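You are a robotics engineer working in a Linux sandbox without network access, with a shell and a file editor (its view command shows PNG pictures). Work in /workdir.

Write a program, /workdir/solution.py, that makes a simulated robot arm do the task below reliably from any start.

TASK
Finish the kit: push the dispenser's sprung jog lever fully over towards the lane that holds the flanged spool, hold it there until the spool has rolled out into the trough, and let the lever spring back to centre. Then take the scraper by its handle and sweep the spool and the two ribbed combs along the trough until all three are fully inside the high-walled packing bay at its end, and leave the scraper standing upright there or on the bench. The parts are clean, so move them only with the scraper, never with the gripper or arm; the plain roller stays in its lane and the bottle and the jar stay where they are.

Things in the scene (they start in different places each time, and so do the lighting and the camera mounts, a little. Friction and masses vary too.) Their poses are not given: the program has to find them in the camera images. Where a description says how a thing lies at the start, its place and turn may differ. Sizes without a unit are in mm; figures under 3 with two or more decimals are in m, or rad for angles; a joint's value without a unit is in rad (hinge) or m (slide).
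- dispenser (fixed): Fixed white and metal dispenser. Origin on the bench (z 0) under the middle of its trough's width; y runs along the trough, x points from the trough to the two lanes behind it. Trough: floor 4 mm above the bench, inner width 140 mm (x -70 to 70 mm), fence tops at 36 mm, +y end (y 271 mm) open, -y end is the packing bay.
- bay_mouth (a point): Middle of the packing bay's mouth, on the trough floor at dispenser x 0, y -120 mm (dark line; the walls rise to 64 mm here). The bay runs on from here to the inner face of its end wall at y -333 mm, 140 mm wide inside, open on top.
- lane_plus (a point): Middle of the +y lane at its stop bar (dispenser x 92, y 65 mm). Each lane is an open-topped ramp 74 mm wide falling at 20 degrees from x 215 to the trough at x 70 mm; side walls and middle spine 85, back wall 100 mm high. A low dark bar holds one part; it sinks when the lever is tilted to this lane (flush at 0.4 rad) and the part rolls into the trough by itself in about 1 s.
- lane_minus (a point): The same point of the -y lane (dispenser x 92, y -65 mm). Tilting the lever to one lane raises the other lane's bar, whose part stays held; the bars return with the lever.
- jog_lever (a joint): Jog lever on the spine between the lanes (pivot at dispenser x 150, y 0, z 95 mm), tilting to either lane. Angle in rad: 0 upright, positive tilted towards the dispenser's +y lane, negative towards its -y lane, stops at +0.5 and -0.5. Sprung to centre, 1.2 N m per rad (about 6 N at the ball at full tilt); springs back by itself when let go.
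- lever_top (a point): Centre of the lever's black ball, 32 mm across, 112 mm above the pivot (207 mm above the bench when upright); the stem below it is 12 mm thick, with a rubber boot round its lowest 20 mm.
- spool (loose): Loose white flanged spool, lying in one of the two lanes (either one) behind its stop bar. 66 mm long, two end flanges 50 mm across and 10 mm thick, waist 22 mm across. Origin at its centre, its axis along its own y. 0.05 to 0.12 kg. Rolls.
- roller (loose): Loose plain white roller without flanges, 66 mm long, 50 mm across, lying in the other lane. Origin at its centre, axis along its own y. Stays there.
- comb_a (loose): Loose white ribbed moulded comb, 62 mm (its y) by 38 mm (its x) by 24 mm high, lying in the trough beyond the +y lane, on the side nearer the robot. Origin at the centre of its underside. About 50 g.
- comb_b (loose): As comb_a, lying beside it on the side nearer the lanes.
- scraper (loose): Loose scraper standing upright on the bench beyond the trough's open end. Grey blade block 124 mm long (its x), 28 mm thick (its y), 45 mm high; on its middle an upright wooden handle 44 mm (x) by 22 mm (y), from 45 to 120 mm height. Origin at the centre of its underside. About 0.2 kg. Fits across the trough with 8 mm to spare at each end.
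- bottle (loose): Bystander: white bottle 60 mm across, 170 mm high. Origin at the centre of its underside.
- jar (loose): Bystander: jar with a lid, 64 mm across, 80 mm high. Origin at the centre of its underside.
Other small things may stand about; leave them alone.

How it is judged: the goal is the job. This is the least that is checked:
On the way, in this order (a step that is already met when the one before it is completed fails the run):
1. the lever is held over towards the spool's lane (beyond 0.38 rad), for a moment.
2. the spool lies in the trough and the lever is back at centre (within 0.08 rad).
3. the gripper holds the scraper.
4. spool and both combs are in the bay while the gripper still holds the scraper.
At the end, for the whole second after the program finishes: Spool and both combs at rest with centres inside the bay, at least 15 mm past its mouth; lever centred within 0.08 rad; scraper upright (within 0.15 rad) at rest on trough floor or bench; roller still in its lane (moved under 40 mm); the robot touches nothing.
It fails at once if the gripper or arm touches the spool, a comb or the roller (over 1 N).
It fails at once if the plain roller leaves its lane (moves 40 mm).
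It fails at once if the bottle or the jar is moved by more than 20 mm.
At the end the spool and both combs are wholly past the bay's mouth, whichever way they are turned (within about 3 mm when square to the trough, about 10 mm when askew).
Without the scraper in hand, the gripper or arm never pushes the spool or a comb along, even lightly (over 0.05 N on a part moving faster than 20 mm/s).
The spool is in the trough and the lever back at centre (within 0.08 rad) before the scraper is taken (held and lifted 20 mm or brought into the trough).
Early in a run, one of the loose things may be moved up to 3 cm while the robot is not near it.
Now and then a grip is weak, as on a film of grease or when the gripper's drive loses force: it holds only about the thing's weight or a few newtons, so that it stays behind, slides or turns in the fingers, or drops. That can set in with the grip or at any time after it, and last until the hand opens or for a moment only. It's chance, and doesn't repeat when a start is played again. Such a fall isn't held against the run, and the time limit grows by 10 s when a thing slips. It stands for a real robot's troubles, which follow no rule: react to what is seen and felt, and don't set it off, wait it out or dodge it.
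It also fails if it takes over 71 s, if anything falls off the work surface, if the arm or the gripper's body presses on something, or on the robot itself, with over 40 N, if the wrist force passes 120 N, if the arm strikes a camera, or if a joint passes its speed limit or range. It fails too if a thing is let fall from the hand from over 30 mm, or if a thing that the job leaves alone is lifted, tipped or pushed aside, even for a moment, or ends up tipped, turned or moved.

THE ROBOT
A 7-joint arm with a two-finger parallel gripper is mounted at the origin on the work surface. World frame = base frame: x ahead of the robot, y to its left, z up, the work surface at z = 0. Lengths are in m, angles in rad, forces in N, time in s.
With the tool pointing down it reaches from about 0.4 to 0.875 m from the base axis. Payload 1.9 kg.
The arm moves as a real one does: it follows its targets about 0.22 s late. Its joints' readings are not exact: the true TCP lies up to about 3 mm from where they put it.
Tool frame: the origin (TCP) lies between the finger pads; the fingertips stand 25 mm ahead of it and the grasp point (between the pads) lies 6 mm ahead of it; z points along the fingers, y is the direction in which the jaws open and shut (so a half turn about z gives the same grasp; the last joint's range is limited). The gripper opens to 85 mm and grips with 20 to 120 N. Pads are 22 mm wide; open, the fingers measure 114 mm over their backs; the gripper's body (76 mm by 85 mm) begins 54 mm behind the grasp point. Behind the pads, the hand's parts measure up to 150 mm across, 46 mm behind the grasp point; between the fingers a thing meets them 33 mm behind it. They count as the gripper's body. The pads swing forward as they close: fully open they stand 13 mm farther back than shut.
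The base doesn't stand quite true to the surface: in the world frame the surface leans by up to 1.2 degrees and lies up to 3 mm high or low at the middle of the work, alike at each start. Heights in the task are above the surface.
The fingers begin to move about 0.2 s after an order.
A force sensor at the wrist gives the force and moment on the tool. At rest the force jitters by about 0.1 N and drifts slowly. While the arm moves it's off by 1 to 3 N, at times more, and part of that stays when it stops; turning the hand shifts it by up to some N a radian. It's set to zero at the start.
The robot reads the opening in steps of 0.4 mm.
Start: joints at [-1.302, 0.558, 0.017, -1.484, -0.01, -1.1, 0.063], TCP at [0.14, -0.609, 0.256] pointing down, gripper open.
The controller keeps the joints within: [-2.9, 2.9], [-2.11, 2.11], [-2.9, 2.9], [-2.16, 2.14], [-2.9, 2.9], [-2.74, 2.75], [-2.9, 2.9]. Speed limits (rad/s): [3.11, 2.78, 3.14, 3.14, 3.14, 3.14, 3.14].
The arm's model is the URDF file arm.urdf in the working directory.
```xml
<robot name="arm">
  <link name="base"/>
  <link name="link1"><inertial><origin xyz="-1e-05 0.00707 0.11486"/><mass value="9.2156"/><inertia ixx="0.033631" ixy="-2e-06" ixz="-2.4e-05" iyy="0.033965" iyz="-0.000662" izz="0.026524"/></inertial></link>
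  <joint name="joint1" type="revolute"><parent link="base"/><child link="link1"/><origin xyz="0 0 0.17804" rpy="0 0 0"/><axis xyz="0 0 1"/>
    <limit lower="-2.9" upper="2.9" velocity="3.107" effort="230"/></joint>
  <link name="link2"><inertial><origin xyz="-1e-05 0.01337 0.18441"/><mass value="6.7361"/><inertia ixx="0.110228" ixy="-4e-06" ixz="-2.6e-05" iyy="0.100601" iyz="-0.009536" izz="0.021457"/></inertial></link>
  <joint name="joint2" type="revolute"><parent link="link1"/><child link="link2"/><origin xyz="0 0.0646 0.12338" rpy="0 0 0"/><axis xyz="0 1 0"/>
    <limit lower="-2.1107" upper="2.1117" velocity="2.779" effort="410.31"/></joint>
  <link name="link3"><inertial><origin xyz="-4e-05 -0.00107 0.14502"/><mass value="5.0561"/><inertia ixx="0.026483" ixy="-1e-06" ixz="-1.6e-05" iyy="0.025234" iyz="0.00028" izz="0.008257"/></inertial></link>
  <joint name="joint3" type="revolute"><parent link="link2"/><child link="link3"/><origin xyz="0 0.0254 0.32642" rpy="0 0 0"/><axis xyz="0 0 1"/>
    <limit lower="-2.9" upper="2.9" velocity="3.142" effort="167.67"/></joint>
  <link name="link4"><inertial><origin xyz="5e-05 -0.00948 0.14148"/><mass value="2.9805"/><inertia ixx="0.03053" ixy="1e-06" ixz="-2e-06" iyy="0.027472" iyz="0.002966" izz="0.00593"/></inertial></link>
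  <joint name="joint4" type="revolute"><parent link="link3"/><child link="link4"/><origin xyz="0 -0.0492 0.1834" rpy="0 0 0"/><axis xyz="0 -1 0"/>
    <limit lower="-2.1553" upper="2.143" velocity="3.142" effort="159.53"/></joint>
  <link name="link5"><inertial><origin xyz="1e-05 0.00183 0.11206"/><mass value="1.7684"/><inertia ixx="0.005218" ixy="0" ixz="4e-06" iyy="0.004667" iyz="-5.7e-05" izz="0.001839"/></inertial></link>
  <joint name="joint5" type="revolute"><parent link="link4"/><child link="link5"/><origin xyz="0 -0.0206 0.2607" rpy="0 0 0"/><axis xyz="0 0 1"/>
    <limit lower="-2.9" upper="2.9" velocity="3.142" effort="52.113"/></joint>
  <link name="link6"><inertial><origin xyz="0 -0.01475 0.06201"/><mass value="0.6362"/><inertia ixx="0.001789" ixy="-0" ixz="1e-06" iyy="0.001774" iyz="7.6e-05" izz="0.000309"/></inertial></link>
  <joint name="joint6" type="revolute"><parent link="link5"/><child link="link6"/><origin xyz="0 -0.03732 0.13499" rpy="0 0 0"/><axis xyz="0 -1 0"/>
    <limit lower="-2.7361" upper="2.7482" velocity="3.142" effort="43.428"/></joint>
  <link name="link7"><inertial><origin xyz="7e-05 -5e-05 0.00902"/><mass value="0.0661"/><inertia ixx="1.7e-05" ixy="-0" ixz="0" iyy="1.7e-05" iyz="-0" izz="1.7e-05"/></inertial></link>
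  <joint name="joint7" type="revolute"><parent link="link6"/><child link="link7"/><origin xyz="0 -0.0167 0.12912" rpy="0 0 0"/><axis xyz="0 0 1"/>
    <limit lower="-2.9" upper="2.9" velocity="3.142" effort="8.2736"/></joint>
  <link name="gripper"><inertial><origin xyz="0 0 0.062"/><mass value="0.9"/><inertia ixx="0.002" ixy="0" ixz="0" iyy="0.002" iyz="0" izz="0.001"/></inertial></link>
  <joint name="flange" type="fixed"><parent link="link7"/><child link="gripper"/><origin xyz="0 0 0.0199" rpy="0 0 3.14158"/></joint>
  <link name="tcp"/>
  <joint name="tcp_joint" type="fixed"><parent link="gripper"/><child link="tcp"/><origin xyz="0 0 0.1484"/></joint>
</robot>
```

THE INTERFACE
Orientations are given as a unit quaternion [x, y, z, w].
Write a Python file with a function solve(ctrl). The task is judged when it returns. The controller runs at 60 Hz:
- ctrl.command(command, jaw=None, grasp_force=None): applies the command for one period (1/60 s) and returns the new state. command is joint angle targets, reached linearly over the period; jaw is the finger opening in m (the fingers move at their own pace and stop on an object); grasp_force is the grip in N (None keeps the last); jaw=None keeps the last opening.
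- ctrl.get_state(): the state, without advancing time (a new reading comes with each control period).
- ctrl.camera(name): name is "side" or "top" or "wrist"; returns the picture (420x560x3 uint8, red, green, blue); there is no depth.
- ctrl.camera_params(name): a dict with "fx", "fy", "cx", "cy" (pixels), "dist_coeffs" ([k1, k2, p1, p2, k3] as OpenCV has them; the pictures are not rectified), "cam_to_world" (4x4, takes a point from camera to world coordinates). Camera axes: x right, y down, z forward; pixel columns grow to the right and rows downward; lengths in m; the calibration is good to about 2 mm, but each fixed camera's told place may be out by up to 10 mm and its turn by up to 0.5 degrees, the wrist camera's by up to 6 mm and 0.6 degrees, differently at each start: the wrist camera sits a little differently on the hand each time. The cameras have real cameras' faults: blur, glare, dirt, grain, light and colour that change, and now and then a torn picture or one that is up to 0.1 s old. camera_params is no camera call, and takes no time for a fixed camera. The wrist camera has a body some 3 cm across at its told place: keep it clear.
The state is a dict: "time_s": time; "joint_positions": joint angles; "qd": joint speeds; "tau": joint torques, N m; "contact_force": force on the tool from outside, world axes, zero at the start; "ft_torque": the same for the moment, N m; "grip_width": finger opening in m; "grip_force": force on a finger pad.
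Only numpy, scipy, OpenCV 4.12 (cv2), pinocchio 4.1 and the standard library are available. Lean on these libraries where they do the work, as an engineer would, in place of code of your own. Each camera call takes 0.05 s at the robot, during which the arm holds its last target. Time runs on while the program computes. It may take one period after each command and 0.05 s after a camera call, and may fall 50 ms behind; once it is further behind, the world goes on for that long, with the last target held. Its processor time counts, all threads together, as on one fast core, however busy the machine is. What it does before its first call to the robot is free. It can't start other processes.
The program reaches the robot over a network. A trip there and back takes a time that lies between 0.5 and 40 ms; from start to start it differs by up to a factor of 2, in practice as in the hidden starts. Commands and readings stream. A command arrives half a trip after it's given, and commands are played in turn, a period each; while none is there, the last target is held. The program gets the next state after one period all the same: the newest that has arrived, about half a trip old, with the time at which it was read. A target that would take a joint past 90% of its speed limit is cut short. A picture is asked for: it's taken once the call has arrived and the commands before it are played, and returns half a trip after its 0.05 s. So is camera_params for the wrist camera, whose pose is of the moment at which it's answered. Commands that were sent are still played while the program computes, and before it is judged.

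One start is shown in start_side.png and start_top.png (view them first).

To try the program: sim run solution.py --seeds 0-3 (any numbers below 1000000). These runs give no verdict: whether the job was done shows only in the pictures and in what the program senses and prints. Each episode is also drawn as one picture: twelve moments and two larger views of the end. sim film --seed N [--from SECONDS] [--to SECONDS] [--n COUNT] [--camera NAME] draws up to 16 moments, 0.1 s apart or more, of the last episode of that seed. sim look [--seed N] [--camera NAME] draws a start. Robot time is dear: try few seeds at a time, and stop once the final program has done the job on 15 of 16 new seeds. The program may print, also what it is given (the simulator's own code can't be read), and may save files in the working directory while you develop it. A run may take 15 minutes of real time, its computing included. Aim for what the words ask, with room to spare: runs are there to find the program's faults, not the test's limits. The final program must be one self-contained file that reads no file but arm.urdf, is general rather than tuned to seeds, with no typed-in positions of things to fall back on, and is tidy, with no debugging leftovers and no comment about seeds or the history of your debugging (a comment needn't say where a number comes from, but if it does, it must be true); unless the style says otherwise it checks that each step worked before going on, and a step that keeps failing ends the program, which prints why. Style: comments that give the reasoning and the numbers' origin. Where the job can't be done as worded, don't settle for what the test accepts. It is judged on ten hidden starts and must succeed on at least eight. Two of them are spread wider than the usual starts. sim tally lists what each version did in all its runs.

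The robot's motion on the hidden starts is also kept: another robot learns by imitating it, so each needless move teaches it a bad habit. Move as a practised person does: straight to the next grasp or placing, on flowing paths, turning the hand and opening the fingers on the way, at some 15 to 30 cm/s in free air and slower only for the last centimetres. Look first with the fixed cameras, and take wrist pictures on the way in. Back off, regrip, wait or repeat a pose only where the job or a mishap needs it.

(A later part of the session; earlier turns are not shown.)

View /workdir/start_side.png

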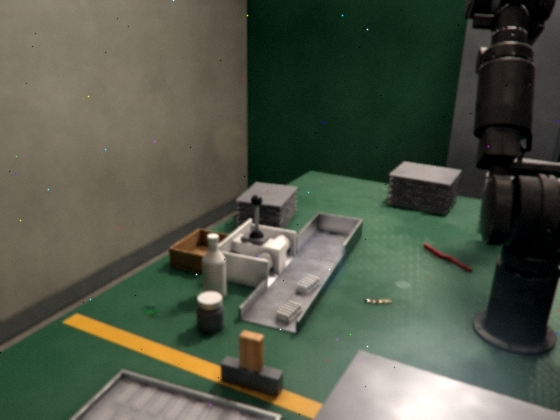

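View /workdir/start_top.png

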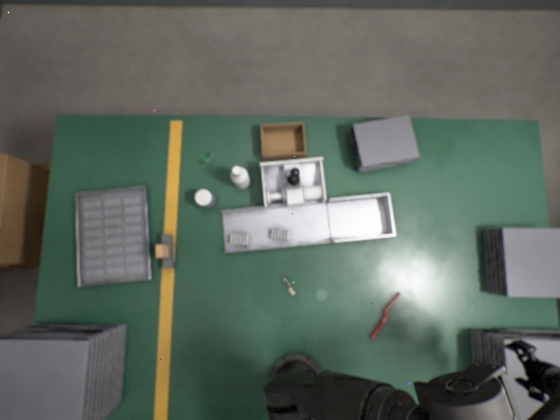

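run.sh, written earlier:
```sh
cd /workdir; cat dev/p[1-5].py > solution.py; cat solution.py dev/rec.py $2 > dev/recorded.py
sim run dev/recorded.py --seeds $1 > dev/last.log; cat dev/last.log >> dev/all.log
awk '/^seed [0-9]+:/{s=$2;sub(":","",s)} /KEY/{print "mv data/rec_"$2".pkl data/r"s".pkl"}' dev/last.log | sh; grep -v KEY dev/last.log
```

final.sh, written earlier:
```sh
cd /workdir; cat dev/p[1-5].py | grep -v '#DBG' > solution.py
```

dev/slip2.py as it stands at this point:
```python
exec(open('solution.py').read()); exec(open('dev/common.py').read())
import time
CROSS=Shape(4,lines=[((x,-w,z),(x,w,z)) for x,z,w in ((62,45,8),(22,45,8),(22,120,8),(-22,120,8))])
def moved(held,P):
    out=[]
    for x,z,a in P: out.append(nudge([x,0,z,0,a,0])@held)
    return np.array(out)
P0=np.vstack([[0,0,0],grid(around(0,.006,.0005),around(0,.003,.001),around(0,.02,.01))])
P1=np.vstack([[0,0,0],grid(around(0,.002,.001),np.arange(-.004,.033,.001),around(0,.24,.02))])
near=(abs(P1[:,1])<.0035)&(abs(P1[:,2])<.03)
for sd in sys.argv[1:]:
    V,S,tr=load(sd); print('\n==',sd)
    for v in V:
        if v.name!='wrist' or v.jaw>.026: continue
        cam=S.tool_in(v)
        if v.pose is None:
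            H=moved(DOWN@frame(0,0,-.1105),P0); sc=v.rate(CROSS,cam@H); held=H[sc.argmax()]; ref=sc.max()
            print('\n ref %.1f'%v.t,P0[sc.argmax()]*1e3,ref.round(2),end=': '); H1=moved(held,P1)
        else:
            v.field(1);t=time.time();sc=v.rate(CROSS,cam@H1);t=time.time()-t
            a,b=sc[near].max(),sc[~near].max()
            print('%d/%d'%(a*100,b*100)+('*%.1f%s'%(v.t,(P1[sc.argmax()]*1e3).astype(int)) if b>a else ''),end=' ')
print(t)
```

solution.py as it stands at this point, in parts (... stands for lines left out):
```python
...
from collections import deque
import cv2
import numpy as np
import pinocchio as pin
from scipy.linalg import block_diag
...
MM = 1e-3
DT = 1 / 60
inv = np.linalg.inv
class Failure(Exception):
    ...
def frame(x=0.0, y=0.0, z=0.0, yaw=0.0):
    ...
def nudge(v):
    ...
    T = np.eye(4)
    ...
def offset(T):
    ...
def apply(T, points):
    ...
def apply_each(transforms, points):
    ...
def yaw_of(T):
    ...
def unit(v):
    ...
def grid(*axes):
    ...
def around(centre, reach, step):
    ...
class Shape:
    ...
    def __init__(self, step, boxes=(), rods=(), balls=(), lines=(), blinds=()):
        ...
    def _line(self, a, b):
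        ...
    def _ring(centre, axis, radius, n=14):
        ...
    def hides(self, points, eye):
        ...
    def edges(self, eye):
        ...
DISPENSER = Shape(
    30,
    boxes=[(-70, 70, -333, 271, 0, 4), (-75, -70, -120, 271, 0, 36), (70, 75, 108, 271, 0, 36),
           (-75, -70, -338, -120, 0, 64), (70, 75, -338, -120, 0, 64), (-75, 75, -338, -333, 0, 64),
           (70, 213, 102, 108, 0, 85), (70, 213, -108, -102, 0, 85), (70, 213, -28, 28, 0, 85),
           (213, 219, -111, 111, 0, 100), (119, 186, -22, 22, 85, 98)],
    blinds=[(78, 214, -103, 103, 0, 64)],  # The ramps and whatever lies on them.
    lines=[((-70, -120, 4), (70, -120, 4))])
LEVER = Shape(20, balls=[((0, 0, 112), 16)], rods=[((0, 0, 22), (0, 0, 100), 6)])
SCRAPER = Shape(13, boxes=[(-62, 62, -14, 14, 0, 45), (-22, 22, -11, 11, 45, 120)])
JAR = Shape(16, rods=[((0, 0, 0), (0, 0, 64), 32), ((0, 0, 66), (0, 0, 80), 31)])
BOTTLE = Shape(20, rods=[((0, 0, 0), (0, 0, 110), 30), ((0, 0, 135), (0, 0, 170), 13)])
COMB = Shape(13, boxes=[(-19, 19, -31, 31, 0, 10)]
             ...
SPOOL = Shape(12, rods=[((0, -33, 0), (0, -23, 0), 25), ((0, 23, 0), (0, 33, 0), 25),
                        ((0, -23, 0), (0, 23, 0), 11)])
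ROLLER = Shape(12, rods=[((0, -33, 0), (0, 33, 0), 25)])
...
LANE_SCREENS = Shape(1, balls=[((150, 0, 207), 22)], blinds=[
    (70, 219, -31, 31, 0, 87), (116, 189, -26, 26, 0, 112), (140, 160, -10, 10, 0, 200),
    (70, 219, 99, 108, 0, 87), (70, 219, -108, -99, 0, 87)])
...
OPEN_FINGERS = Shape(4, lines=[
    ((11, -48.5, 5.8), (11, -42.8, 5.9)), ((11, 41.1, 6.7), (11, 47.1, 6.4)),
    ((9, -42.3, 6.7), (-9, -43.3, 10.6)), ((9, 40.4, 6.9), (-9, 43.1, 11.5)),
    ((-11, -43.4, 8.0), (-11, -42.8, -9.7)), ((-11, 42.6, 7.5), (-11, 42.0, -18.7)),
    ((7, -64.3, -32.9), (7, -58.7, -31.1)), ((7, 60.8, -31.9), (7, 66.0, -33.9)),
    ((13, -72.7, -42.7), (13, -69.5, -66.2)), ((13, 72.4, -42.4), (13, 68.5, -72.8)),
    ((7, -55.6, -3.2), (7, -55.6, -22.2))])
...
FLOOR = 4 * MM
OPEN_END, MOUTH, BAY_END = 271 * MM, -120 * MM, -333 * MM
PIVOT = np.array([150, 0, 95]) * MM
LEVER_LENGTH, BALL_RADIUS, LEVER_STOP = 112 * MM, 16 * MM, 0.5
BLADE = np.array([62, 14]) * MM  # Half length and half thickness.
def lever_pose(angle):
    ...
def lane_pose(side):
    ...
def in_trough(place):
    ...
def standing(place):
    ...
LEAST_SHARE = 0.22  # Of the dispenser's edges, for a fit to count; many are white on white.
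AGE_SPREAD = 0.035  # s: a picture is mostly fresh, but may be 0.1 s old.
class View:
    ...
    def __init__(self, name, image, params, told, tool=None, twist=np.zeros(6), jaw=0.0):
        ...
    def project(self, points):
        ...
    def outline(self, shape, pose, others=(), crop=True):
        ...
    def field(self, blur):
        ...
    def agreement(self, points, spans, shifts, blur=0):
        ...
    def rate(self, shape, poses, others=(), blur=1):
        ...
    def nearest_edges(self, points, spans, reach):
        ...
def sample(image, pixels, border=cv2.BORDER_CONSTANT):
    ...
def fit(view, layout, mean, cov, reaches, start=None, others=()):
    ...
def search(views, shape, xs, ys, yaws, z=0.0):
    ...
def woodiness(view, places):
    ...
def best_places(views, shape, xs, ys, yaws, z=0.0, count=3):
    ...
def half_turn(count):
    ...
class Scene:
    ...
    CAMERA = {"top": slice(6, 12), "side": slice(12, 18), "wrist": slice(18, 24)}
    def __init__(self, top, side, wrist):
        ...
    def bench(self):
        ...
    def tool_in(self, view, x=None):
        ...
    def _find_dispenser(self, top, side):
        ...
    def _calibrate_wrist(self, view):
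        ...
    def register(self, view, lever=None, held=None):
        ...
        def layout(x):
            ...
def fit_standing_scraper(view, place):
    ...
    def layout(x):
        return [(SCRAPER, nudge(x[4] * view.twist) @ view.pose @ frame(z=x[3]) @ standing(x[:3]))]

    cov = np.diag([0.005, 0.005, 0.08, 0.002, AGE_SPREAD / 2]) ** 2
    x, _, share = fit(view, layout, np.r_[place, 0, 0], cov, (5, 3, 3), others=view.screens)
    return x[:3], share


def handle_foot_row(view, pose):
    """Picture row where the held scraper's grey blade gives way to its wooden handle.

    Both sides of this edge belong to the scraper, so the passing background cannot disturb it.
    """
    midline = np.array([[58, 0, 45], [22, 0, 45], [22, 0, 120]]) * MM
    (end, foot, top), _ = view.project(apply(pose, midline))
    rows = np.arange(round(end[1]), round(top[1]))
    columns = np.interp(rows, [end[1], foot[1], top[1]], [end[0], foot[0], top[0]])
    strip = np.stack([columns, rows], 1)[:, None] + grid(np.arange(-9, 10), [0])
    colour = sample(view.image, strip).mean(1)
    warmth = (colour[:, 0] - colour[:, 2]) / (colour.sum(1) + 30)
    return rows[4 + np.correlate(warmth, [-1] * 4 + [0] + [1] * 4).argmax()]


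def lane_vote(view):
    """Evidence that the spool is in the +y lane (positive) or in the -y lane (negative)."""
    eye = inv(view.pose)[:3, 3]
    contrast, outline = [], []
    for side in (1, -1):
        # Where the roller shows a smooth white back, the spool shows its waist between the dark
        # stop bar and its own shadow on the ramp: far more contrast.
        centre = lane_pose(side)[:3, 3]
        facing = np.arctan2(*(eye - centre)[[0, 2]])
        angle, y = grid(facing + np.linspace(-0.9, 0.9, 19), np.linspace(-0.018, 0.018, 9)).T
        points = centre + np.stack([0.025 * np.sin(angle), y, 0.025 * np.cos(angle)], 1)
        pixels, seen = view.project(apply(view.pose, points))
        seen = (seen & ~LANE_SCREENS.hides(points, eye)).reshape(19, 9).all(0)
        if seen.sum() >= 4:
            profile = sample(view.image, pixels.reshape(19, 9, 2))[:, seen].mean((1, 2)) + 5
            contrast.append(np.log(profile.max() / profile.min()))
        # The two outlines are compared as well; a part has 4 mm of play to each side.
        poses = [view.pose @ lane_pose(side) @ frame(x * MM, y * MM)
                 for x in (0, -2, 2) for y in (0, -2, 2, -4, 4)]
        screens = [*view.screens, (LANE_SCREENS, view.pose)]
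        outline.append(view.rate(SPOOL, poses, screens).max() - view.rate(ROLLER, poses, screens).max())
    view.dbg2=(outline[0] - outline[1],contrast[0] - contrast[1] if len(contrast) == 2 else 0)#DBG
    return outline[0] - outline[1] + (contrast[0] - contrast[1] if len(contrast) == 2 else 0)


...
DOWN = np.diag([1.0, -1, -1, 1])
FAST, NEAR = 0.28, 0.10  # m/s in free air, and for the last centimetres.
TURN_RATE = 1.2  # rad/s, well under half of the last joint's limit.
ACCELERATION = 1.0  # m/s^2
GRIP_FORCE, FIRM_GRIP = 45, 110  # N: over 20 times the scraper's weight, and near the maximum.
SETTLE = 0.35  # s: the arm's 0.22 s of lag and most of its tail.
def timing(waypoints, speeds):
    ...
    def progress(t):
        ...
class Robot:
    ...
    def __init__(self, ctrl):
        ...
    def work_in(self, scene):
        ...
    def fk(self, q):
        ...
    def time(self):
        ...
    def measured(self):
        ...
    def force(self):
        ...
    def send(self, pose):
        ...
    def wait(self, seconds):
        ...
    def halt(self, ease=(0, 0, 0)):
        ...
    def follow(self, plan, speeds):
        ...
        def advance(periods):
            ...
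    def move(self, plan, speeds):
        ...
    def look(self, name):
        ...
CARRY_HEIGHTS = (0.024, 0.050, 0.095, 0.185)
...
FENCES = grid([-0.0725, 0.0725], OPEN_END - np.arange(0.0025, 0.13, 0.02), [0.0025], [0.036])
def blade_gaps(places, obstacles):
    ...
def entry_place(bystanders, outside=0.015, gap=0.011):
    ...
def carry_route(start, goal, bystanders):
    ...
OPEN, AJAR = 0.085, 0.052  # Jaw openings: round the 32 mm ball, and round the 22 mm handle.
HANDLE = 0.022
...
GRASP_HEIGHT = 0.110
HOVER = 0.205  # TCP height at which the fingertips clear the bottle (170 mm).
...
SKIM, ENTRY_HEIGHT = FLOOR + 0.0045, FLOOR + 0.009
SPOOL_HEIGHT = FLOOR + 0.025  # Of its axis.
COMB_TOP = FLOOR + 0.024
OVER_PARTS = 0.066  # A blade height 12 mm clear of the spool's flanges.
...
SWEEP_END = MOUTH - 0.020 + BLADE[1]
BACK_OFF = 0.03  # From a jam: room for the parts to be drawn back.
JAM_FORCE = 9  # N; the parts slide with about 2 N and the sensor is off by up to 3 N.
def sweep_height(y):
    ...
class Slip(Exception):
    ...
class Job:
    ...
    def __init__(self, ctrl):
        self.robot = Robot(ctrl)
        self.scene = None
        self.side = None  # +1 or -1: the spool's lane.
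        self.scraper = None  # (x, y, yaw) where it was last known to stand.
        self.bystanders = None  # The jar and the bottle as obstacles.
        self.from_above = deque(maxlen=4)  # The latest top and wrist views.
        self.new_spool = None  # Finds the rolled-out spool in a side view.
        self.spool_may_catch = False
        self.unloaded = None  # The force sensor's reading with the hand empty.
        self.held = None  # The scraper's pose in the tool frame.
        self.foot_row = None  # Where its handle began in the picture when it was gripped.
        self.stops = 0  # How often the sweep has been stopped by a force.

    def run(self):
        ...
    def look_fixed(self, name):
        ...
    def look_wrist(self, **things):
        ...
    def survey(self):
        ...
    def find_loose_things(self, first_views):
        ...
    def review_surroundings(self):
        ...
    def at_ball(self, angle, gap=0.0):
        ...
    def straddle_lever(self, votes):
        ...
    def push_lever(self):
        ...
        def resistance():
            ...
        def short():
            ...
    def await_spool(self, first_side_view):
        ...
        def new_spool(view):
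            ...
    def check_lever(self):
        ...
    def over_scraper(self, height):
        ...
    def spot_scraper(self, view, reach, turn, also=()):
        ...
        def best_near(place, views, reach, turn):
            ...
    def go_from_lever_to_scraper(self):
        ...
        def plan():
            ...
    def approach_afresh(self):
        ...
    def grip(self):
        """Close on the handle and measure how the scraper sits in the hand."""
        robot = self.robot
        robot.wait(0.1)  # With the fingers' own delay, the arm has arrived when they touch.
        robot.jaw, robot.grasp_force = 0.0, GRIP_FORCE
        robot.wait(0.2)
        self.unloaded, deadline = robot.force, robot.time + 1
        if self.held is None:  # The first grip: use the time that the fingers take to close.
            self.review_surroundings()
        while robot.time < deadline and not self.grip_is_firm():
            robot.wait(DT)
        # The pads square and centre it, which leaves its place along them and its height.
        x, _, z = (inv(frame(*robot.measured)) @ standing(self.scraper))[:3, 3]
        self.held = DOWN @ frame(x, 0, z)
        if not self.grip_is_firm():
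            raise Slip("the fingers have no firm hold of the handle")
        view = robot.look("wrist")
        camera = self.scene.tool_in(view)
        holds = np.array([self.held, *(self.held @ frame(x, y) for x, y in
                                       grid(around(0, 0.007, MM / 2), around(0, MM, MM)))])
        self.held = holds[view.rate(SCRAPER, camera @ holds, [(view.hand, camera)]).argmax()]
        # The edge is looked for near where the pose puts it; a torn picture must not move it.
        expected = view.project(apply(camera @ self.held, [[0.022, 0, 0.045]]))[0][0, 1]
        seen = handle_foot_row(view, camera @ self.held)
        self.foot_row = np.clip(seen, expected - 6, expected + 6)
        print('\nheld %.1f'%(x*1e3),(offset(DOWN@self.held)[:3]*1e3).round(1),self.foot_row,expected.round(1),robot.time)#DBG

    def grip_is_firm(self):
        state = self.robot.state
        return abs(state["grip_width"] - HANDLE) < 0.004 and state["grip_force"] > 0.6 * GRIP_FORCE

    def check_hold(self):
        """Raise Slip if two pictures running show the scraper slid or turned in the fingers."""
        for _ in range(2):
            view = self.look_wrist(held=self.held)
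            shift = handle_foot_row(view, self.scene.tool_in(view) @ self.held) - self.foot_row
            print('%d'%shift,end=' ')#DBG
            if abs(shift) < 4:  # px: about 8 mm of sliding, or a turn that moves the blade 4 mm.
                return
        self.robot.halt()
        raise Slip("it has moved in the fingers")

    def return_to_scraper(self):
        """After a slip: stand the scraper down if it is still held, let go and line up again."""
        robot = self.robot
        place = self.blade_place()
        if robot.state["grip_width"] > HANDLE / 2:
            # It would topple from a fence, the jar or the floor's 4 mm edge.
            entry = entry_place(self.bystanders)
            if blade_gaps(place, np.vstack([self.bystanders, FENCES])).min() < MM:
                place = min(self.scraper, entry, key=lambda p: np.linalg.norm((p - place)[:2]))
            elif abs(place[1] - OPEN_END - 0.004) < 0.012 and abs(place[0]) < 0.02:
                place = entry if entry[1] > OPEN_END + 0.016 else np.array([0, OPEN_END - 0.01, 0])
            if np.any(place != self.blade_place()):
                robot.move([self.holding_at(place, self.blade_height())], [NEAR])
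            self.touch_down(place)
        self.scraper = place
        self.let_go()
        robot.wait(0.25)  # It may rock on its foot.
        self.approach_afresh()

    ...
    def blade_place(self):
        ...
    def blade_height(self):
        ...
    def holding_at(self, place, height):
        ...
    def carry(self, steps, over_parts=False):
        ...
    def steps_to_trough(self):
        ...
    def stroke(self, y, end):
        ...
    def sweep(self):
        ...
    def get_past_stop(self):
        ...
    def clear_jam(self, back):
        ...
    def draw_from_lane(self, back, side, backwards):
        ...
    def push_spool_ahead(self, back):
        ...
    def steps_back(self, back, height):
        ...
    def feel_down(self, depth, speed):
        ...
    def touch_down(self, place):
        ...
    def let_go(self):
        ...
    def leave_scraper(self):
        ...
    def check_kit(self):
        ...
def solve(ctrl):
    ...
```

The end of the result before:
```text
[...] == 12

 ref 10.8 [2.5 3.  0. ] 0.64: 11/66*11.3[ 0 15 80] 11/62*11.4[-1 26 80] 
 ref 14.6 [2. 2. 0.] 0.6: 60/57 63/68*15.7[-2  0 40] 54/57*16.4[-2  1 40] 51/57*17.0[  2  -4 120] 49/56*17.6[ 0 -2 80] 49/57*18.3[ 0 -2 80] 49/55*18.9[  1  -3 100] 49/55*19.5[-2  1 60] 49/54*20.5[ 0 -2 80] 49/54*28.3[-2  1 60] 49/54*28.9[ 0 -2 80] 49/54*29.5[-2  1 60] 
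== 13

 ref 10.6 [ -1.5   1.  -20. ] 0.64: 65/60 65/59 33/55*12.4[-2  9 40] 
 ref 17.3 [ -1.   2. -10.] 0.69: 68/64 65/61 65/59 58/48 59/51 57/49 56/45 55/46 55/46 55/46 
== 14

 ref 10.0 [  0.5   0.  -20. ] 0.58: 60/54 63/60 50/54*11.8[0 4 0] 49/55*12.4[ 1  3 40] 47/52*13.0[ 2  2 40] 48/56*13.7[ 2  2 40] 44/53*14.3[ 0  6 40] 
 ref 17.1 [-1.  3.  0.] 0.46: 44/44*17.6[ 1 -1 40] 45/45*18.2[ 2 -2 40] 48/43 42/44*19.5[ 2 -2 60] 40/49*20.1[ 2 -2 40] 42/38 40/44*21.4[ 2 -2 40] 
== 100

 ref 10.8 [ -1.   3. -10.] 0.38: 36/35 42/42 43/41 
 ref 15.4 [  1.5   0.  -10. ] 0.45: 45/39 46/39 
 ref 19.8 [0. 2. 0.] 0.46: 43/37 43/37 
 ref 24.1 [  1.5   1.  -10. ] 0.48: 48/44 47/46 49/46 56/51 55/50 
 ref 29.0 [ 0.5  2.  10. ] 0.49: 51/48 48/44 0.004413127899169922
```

```bash
cd /workdir; export OMP_NUM_THREADS=1; cat > dev/slip3.py <<'E'
exec(open('solution.py').read()); exec(open('dev/common.py').read())
def strip(view,pose):
    mid=np.array([[66,0,45],[22,0,45],[22,0,120],[-28,0,120]])*MM
    u,r=view.project(apply(pose,mid))[0].T
    rows=np.arange(round(r[0]),round(r[0])+240)
    return np.stack([np.interp(rows,r,u),rows],1)[:,None]+grid(np.arange(-9,10),[0])
K=[];D={}
for sd in sys.argv[1:]:
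    V,S,tr=load(sd)
    for v in V:
        if v.name!='wrist' or v.jaw>.026: continue
        if v.pose is None: st=strip(v,S.tool_in(v)@DOWN@frame(0,0,-.1105)); K.append(np.zeros((240,1,3))+[255,0,0])
        K.append(np.repeat(sample(v.image,st).mean(1)[:,None],2,1))
mont([cv2.resize(np.hstack(K).astype(np.uint8),None,fx=5,fy=5,interpolation=0)],1)
E
timeout 600 python dev/slip3.py 4 5 6 7 8 9 10 11 12 13 14 100
```

View /workdir/pics/a.png

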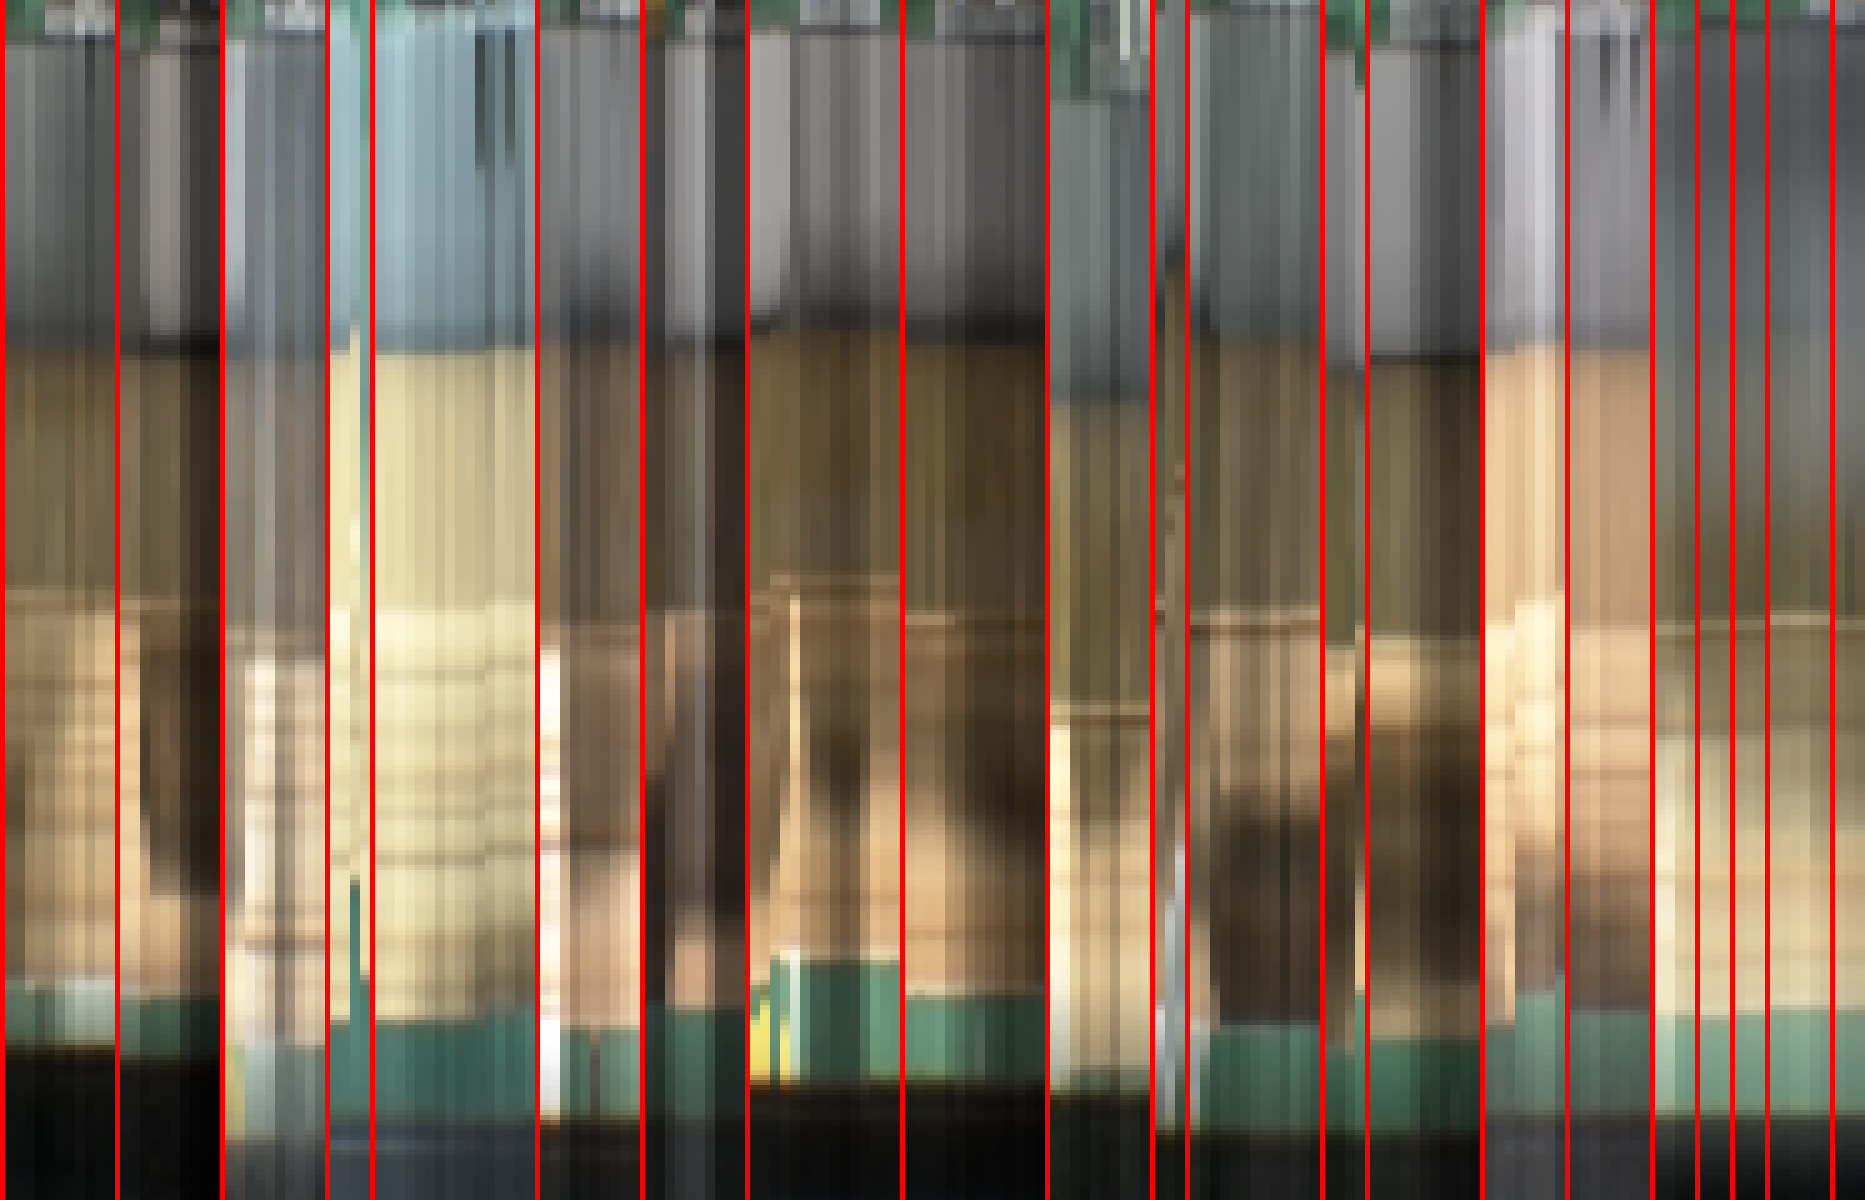

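```bash
cd /workdir; export OMP_NUM_THREADS=1; cat > dev/slip4.py <<'E'
exec(open('solution.py').read()); exec(open('dev/common.py').read())
for sd in sys.argv[1:]:
    V,S,tr=load(sd); print('\n==',sd,end='')
    for v in V:
        if v.name!='wrist' or v.jaw>.026: continue
        if v.pose is None:
            cam=S.tool_in(v); h=DOWN@frame(0,0,-.1105)
            H=np.array([h,*(h@frame(x,y) for x,y in grid(around(0,.009,MM/2),around(0,MM,MM)))]); h=H[v.rate(SCRAPER,cam@H,[(v.hand,cam)]).argmax()]
            mid=np.array([[58,0,45],[22,0,45],[22,0,120],[-22,0,120]])*MM
            u,r=v.project(apply(cam@h,mid))[0].T
            rows=np.arange(round(r[0]),round(r[3])+14); st=np.stack([np.interp(rows,r,u),rows],1)[:,None]+grid(np.arange(-9,10),[0]); rr=rows[4:-4]
        c=sample(v.image,st).mean(1); w=(2*c[:,0]-c[:,1]-c[:,2])/(c.sum(1)+30)
        e=np.correlate(w,np.array([-1]*4+[0]+[1]*4)/4)
        if v.pose is None:
            f=rr[np.where(abs(rr-r[1])<=6,e,-9).argmax()]; b=rr[np.where(abs(rr-r[3])<=9,-e,-9).argmax()]; print('\n ref',round(f-r[1]),round(b-r[3]),end=': ')
        print('%d/%d,%d/%d'%tuple(100*np.array([e[abs(rr-f)<=1].max(),e[rr<r[2]-4].max(),(-e)[abs(rr-b)<=7].max(),(-e)[(rr>r[2]+4)&(rr<=b+7)].max()])),end=' ')
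E
timeout 600 python dev/slip4.py 0 1 2 3 4 5 6 7 8 9 10 11 12 13 14 100
```

```text

== 0
 ref 1 1: 15/15,15/15 15/15,16/16 
== 1
 ref -1 -8: 9/9,9/9 9/9,10/10 
== 2
 ref 1 0: 13/13,16/16 12/12,16/16 
== 3
 ref 1 0: 13/13,20/20 13/13,20/20 
== 4
 ref 0 -7: 13/13,16/16 13/13,16/16 13/13,13/13 12/12,15/15 12/12,15/15 12/12,13/13 14/14,14/14 13/13,13/13 13/13,14/14 13/13,13/13 12/12,13/13 
== 5
 ref -1 -6: 9/9,14/14 8/8,15/15 9/9,20/20 9/9,24/24 10/10,23/23 10/10,23/23 10/10,24/24 11/11,23/23 11/12,23/23 11/11,22/22 
== 6
 ref 0 -7: 9/9,0/4 7/7,4/5 8/8,7/8 5/5,8/8 5/5,10/10 7/7,11/11 6/6,11/11 6/6,12/12 6/6,11/11 7/7,14/14 
== 7
 ref -1 -3: 16/16,26/26 15/15,26/26 4/13,0/26 0/3,23/26 
 ref -1 -3: 16/16,27/27 16/16,26/26 15/15,25/25 16/16,27/27 17/17,29/29 17/17,27/27 17/17,27/27 16/16,26/26 17/17,26/26 16/16,25/25 16/16,23/23 16/16,23/23 15/15,23/23 16/16,23/23 15/15,22/22 16/16,23/23 
== 8
 ref 0 -3: 11/11,6/12 11/11,4/11 11/11,17/17 10/10,24/24 10/10,24/24 11/11,9/9 10/10,21/21 11/11,21/21 11/11,20/20 9/9,17/17 
== 9
 ref -1 -8: 12/12,18/18 12/12,19/19 10/10,22/22 8/8,24/24 7/7,25/25 5/5,25/25 7/7,24/24 10/10,23/23 10/10,23/23 9/9,23/23 
== 10
 ref -1 -3: 15/15,20/20 14/14,8/8 15/15,24/24 14/14,16/16 14/14,13/14 15/15,23/23 15/15,26/26 15/15,26/26 16/16,25/25 16/16,24/24 16/16,25/25 15/15,24/24 15/15,22/22 15/15,22/22 15/15,24/24 
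 ref -1 -3: 15/15,24/24 14/14,25/25 15/15,24/24 15/15,23/23 15/15,24/24 14/14,25/25 14/14,25/25 15/15,25/25 14/14,25/25 15/15,26/26 15/15,26/26 15/15,27/27 15/15,25/25 15/15,25/25 
== 11
 ref 0 7: 12/12,22/22 11/11,14/14 10/10,12/12 10/10,11/11 10/10,10/11 10/10,9/11 11/11,8/8 11/11,8/9 10/10,9/9 10/10,11/11 
== 12
 ref 0 -6: 14/14,13/13 0/13,1/11 -1/14,1/11 
 ref -1 -3: 14/14,13/13 13/13,12/12 14/14,23/23 14/14,18/18 13/13,20/20 13/13,19/19 14/14,19/19 14/14,18/18 14/14,20/20 14/14,19/19 13/13,21/21 14/14,20/20 14/14,20/20 
== 13
 ref 1 -4: 12/12,21/21 12/12,21/21 12/12,20/20 8/8,13/28 
 ref -1 -3: 11/11,24/24 11/11,24/24 12/12,25/25 12/12,26/26 13/13,25/25 14/14,25/25 13/13,25/25 13/13,24/24 13/13,24/24 13/13,24/24 13/13,25/25 
== 14
 ref 0 -2: 11/11,18/18 12/12,19/19 13/13,22/22 13/13,20/20 13/13,19/19 10/10,18/18 13/13,18/18 12/14,7/20 
 ref 1 -5: 13/13,17/17 13/13,17/17 14/14,17/17 13/13,17/17 13/13,17/17 13/13,17/17 13/13,18/18 13/13,18/18 
== 100
 ref -1 -4: 3/3,8/8 3/3,8/8 2/3,13/13 2/4,14/14 
 ref 0 0: 2/3,12/12 2/2,12/12 2/2,13/13 
 ref 1 -1: 2/3,13/13 3/3,13/13 2/2,13/13 
 ref 1 -1: 3/3,14/14 3/3,14/14 2/3,13/13 2/2,13/13 2/3,14/14 2/3,14/14 
 ref 2 -2: 2/3,14/14 2/2,14/14 1/4,14/14
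```

```bash
cd /workdir; export OMP_NUM_THREADS=1; python - <<'E'
exec(open('dev/ed.py').read())
s=open('dev/p3.py').read(); a=s.index('def handle_foot_row'); b=s.index('def lane_vote')
s=s[:a]+'''class HandleWatch:
    """Tells from wrist pictures whether the scraper has moved since it was gripped.

    Down its midline the colour changes to wood at the handle's foot, which shows a turn, and from
    wood at the far edge of the handle's top, which shows a slide. An edge that dirt or glare
    spoils in the first picture is not watched.
    """

    CLEAR = 0.06  # Step in warmth; clean pictures show about 0.12 at the foot and 0.2 at the top.

    def __init__(self, view, pose):
        midline = np.array([[58, 0, 45], [22, 0, 45], [22, 0, 120], [-22, 0, 120]]) * MM
        columns, marks = view.project(apply(pose, midline))[0].T
        blade, foot, near_top, far_top = marks
        rows = np.arange(round(blade), round(far_top) + 14)
        centres = np.stack([np.interp(rows, marks, columns), rows], 1)
        self.strip = centres[:, None] + grid(np.arange(-9, 10), [0])
        rows, steps = rows[4:-4], self._steps(view)
        self.edges = []
        # With the 4 px width of a step, the play (px) allows the blade about 4 mm either way.
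        for sign, expected, zone, play in ((1, foot, rows < near_top - 4, 0),
                                           (-1, far_top, rows > near_top + 4, 6)):
            strength = sign * steps * zone
            row = rows[strength.argmax()]
            if strength.max() > self.CLEAR and abs(row - expected) < 10:
                on_scraper = zone & ((sign > 0) | (rows <= row + play))
                self.edges.append((sign, abs(rows - row) <= play, on_scraper))

    def _steps(self, view):
        colour = sample(view.image, self.strip).mean(1)
        warmth = colour @ [2, -1, -1] / (colour.sum(1) + 30)
        return np.correlate(warmth, [-1] * 4 + [0] + [1] * 4) / 4

    def moved(self, view):
        """Whether an edge has gone from its row and shows clearly in another."""
        steps = self._steps(view)
        return any((sign * steps[zone]).max() > max(self.CLEAR, 4 * (sign * steps[home]).max())
                   for sign, home, zone in self.edges)


'''+s[b:]
open('dev/p3.py','w').write(s)
sub('p3','''        outline.append(view.rate(SPOOL, poses, screens).max() - view.rate(ROLLER, poses, screens).max())
''','''        spool, roller = (view.rate(shape, poses, screens).max() for shape in (SPOOL, ROLLER))
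        outline.append(spool - roller)
''')
s=open('dev/p5.py').read(); a=s.index('        # The edge is looked for near'); b=s.index('    def grip_is_firm')
s=s[:a]+'''        self.watch = HandleWatch(view, camera @ self.held)
        print('\\nheld %.1f'%(x*1e3),(offset(DOWN@self.held)[:3]*1e3).round(1),[e[0] for e in self.watch.edges],robot.time)#DBG

'''+s[b:]
a=s.index('    def check_hold'); b=s.index('    def return_to_scraper')
s=s[:a]+'''    def check_hold(self):
        """Raise Slip if two pictures running show the scraper slid or turned in the fingers.

        After two such alarms the pictures are in doubt, and a slip is left to be felt.
        """
        for _ in range(2):
            if not self.watch.moved(self.look_wrist(held=self.held)) or self.alarms == 2:
                return
        self.alarms += 1
        self.robot.halt()
        raise Slip("it has moved in the fingers")

'''+s[b:]
open('dev/p5.py','w').write(s)
sub('p5','''        self.foot_row = None  # Where its handle began in the picture when it was gripped.
''','''        self.watch = None  # Sees it move in the fingers.
        self.alarms = 0  # How often it has been seen to.
''')
E
sh dev/final.sh; timeout 600 python - <<'E'
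exec(open('solution.py').read()); exec(open('dev/common.py').read())
for sd in '0 1 2 3 4 5 6 7 8 9 10 11 12 13 14 100'.split():
    V,S,tr=load(sd); print('\n',sd,end='')
    for v in V:
        if v.name!='wrist' or v.jaw>.026: continue
        if v.pose is None:
            cam=S.tool_in(v); h=DOWN@frame(0,0,-.1105)
            H=np.array([h,*(h@frame(x,y) for x,y in grid(around(0,.009,MM/2),around(0,MM,MM)))]); h=H[v.rate(SCRAPER,cam@H,[(v.hand,cam)]).argmax()]
            W=HandleWatch(v,cam@h); print(' ',[e[0] for e in W.edges],end=' ')
        else: print('X' if W.moved(v) else '.',end='')
E
echo; sh dev/run.sh 100; sh dev/final.sh
cat > dev/tails.py <<'E'
import sys,glob,os,cv2,numpy as np
T=[]
for s in sys.argv[1:]:
    f=max(glob.glob(f'pics/film_*_{s}.png'),key=os.path.getmtime); im=cv2.imread(f); t=im[675:].copy(); cv2.putText(t,s,(10,60),0,1.2,(255,0,255),2); T.append(t)
T+=[T[0]*0]*(len(T)%2); cv2.imwrite('pics/a.png',np.vstack([np.hstack(T[i:i+2]) for i in range(0,len(T),2)]))
E
python dev/tails.py 100 101 102 103
```

View /workdir/pics/a.png

```text

 0  [1, -1] .
 1  [1] .
 2  [1, -1] .
 3  [1, -1] .
 4  [1, -1] ..........
 5  [1, -1] .........
 6  [1] .........
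 7  [1, -1] .X.  [1, -1] ...............
 8  [1] .........
 9  [1, -1] .........
 10  [1, -1] ..............  [1, -1] .............
 11  [1, -1] .........
 12  [1, -1] XX  [1, -1] ............
 13  [1, -1] ...  [1, -1] ..........
 14  [1, -1] ......X  [1, -1] .......
 100  [-1] ...  [-1] ..  [-1] ..  [-1] .....  [-1] ..
seed 100: ran (21.74 s, 1.61 s of it while the program computed)
  peaks (forces smoothed over 0.04 s; joint_speed as a share of its limit): {'wrist_N': 29.58, 'joint_speed': 0.4}
  printed:
    votes [ 0.03  0.31 -0.34  0.97  1.25]
    lever -1.9 12.3 6.35
    loose [(0.76, [0.0, 378.0, -785.0]), (0.55, [264.0, 226.0, 0.0]), (0.72, [156.0, 314.0, 0.0])]
    spool 0.33 [-0.03   0.086  0.75 ] centre 0.0 0.35
    spot 0.77 0.55 [-0. -4. 82.] spot 0.78 0.6 [  2.   3. -39.] by [ 3. -2.] by [ 4. -6.] spool 0.42 [-0.03   0.086  0.75 ] 
    held 0.7 [  -1.3    0.  -110.7] [-1] 11.175
    route [ 0.     0.379 -0.742] 0.024 [[0.0, 0.3, 0.0]]
    down [ 0.0005 -0.1263  0.0034] [-3.7  0.3 13.8] 18.0917
    spot 0.68 0.61 [ 2.  1. -2.] still 1 -234 0.44 still 1 -234 0.43 left 0.19 left 0.21 Done: the spool and both combs are in the bay.
    end at 20.4
seed 100 drawn, picture: /workdir/pics/film_50_100.png
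1 run
```

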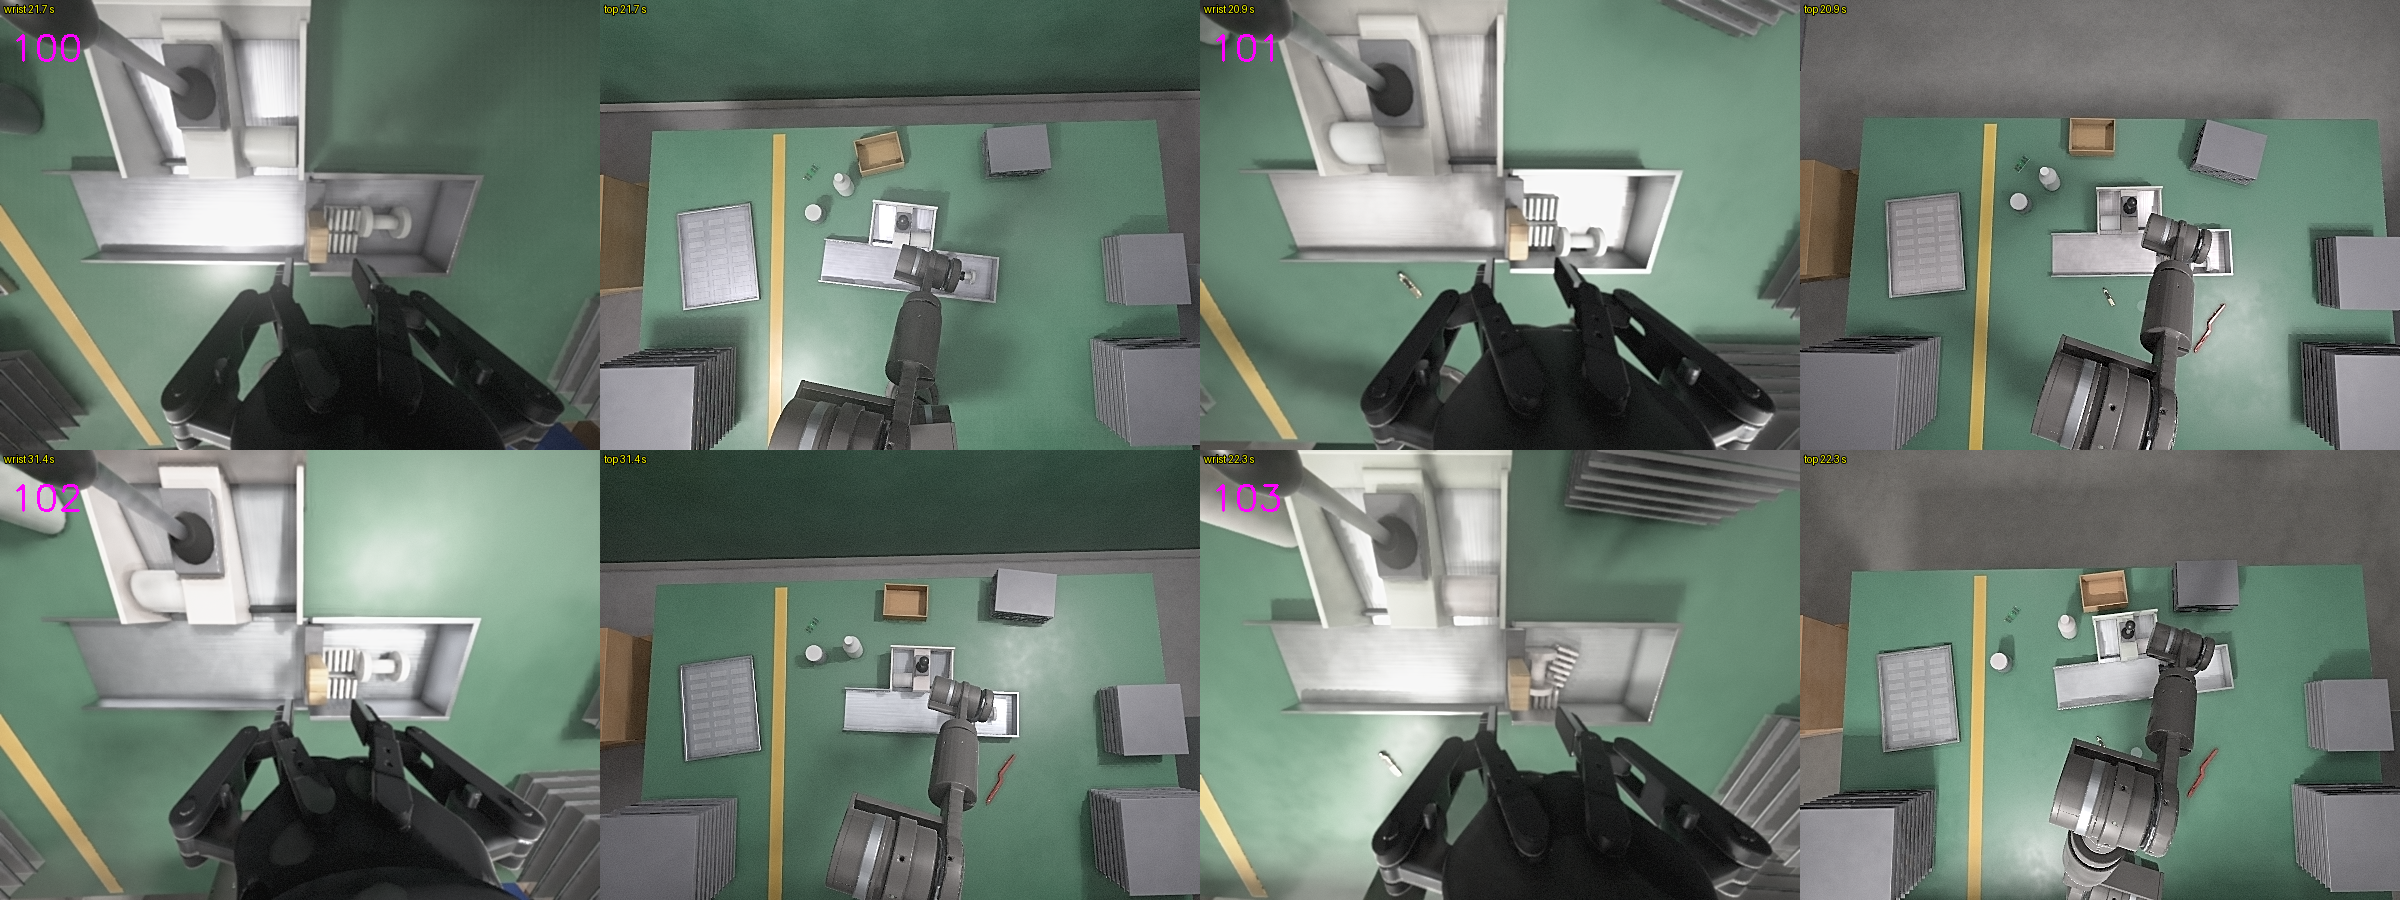

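```bash
cd /workdir; export OMP_NUM_THREADS=1; python - <<'E'
exec(open('dev/ed.py').read())
sub('p3','''                self.edges.append((sign, abs(rows - row) <= play, on_scraper))''','''                self.edges.append((sign, strength.max(), abs(rows - row) <= play, on_scraper))''',
'''        """Whether an edge has gone from its row and shows clearly in another."""
        steps = self._steps(view)
        return any((sign * steps[zone]).max() > max(self.CLEAR, 4 * (sign * steps[home]).max())
                   for sign, home, zone in self.edges)
''','''        """Whether an edge has gone from its row.

        The top's edge may merely fade against the background, so it must show in another row.
        """
        steps = self._steps(view)
        for sign, at_first, home, zone in self.edges:
            here, anywhere = (sign * steps[home]).max(), (sign * steps[zone]).max()
            if anywhere > max(self.CLEAR, 4 * here) or (sign > 0 and at_first > 5 * here):
                return True
        return False
''')
E
sh dev/final.sh; timeout 600 python - <<'E'
exec(open('solution.py').read()); exec(open('dev/common.py').read())
for sd in '4 5 6 7 8 9 10 11 12 13 14 100'.split():
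    V,S,tr=load(sd); print('\n',sd,end='')
    for v in V:
        if v.name!='wrist' or v.jaw>.026: continue
        if v.pose is None:
            cam=S.tool_in(v); h=DOWN@frame(0,0,-.1105)
            H=np.array([h,*(h@frame(x,y) for x,y in grid(around(0,.009,MM/2),around(0,MM,MM)))]); h=H[v.rate(SCRAPER,cam@H,[(v.hand,cam)]).argmax()]
            W=HandleWatch(v,cam@h); print(' ',[e[0] for e in W.edges],end=' ')
        else: print('X' if W.moved(v) else '.',end='')
print(); f=np.linalg.norm(tr[:,9:12],axis=1); t=tr[f.argmax(),0]; trace(tr,t-.9,t+.4,3)
E
```

```text

 4  [1, -1] ..........
 5  [1, -1] .........
 6  [1] .........
 7  [1, -1] .XX  [1, -1] ...............
 8  [1] .........
 9  [1, -1] .........
 10  [1, -1] ..............  [1, -1] .............
 11  [1, -1] .........
 12  [1, -1] XX  [1, -1] ............
 13  [1, -1] ...  [1, -1] ..........
 14  [1, -1] ......X  [1, -1] .......
 100  [-1] .........
17.43 [   1.3 -126.   116.5    0. ] [   0.3 -126.9  118.    -8.4] [ 0.   0.2 -1.8] 21.4 44.0 [-5. -1. -1.]
17.48 [   1.3 -126.   116.1    0. ] [   0.3 -126.5  117.7   -7.2] [ 0.2 -0.1 -1.9] 21.4 44.0 [-0. -2. -0.]
17.52 [   1.3 -126.   115.8    0. ] [   0.4 -126.   117.4   -5.9] [ 0.2  0.3 -2. ] 21.4 44.0 [ 0. -1.  0.]
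17.57 [   1.3 -126.   115.4    0. ] [   0.3 -125.7  117.1   -4.8] [ 0.3  0.4 -1.8] 21.4 44.0 [-0. -3.  0.]
17.62 [   1.3 -126.   115.1    0. ] [   0.3 -125.5  116.7   -4. ] [ 0.1  0.5 -1.9] 21.4 44.0 [-0. -0. -0.]
17.68 [   1.3 -126.   114.7    0. ] [   0.4 -125.5  116.4   -3.2] [ 0.2  0.3 -1.8] 21.4 44.0 [-0. -1. -0.]
17.73 [   1.3 -126.   114.4    0. ] [   0.8 -125.6  116.1   -2.6] [ 0.4  0.1 -1.3] 21.4 44.0 [ 0. -3. -1.]
17.77 [   1.3 -126.   114.     0. ] [   1.1 -125.7  115.8   -2. ] [ 0.2  0.4 -1.3] 21.4 44.0 [-1. -1. -1.]
17.82 [   1.3 -126.   113.7    0. ] [   1.3 -125.8  115.4   -1.4] [ 0.2  0.6 -1.5] 21.4 44.0 [-1. -1. -0.]
17.88 [   1.3 -126.   113.3    0. ] [   1.5 -125.8  115.1   -0.8] [ 0.2  0.2 -1.6] 21.4 44.0 [-2. -1. -1.]
17.93 [   1.3 -126.   113.     0. ] [   1.6 -125.9  114.8   -0.2] [ 0.1  0.3 -1.8] 21.4 44.0 [ 0. -1. -1.]
17.98 [   1.3 -126.   112.6    0. ] [   1.8 -126.   114.5    0.4] [ 0.1  0.3 -1.7] 21.4 44.0 [-1. -1.  0.]
18.02 [   1.3 -126.   112.3    0. ] [   1.9 -126.2  114.3    0.9] [-0.8  0.5  1.2] 21.4 44.8 [ 6.  7. -0.]
18.07 [   1.7 -126.1  113.5    0.8] [   1.9 -126.3  114.1    1.4] [-2.9  0.5 10. ] 21.4 46.3 [10. 39.  0.]
18.12 [   1.9 -126.2  114.2    1.1] [   1.8 -126.3  114.1    1.7] [-5.3  0.3 22.1] 21.4 47.8 [25. 67. -4.]
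18.18 [   1.9 -126.2  114.2    1.1] [   1.8 -126.4  114.1    1.8] [-5.9  0.6 27.3] 21.4 47.9 [39. 69. -5.]
18.23 [   1.9 -126.2  114.2    1.1] [   1.8 -126.4  114.1    1.6] [-5.6  1.7 27.1] 21.4 47.8 [73. 54. -2.]
18.27 [   1.9 -126.2  114.2    1.1] [   1.9 -126.5  114.1    1.3] [-4.7  3.5 26.7] 21.4 47.6 [121.  35.   1.]
18.32 [   1.9 -126.2  114.2    1.1] [   1.9 -126.5  114.     1.4] [-2.7  2.4 22. ] 22.1 12.0 [-31. -40.  -2.]
18.38 [   1.9 -126.2  114.2    1.1] [   2.1 -126.2  113.8    1.8] [ 0.7 -0.5  0.6] 28.4 0.0 [-2. -2. -0.]
18.43 [   1.9 -126.2  114.3    1.1] [   2.1 -125.9  113.6    2.1] [0.  0.1 0.5] 36.2 0.0 [-1. -2. -1.]
18.48 [   1.9 -126.2  115.4    1.1] [   2.1 -126.   113.6    2.5] [-0.2  0.2  0.3] 43.5 0.0 [ 1. -2. -1.]
18.52 [   1.9 -126.2  118.6    1.1] [   2.2 -126.2  113.6    2.8] [-0.1  0.1  0.3] 50.5 0.0 [-1.  1.  0.]
18.57 [   1.9 -126.2  124.2    1.1] [   2.2 -126.3  113.6    2.3] [-0.1  0.2  0.4] 51.9 0.0 [-1. -0.  0.]
18.62 [   1.9 -126.2  132.     1.1] [   2.2 -126.5  113.6    1.9] [-0.1  0.2  0.4] 51.9 0.0 [-1. -1.  2.]
18.68 [   1.9 -126.2  140.9    1.1] [   2.1 -126.8  114.2    1.4] [ 0.1  0.2 -0. ] 51.9 0.0 [-2. -6. -1.]
```

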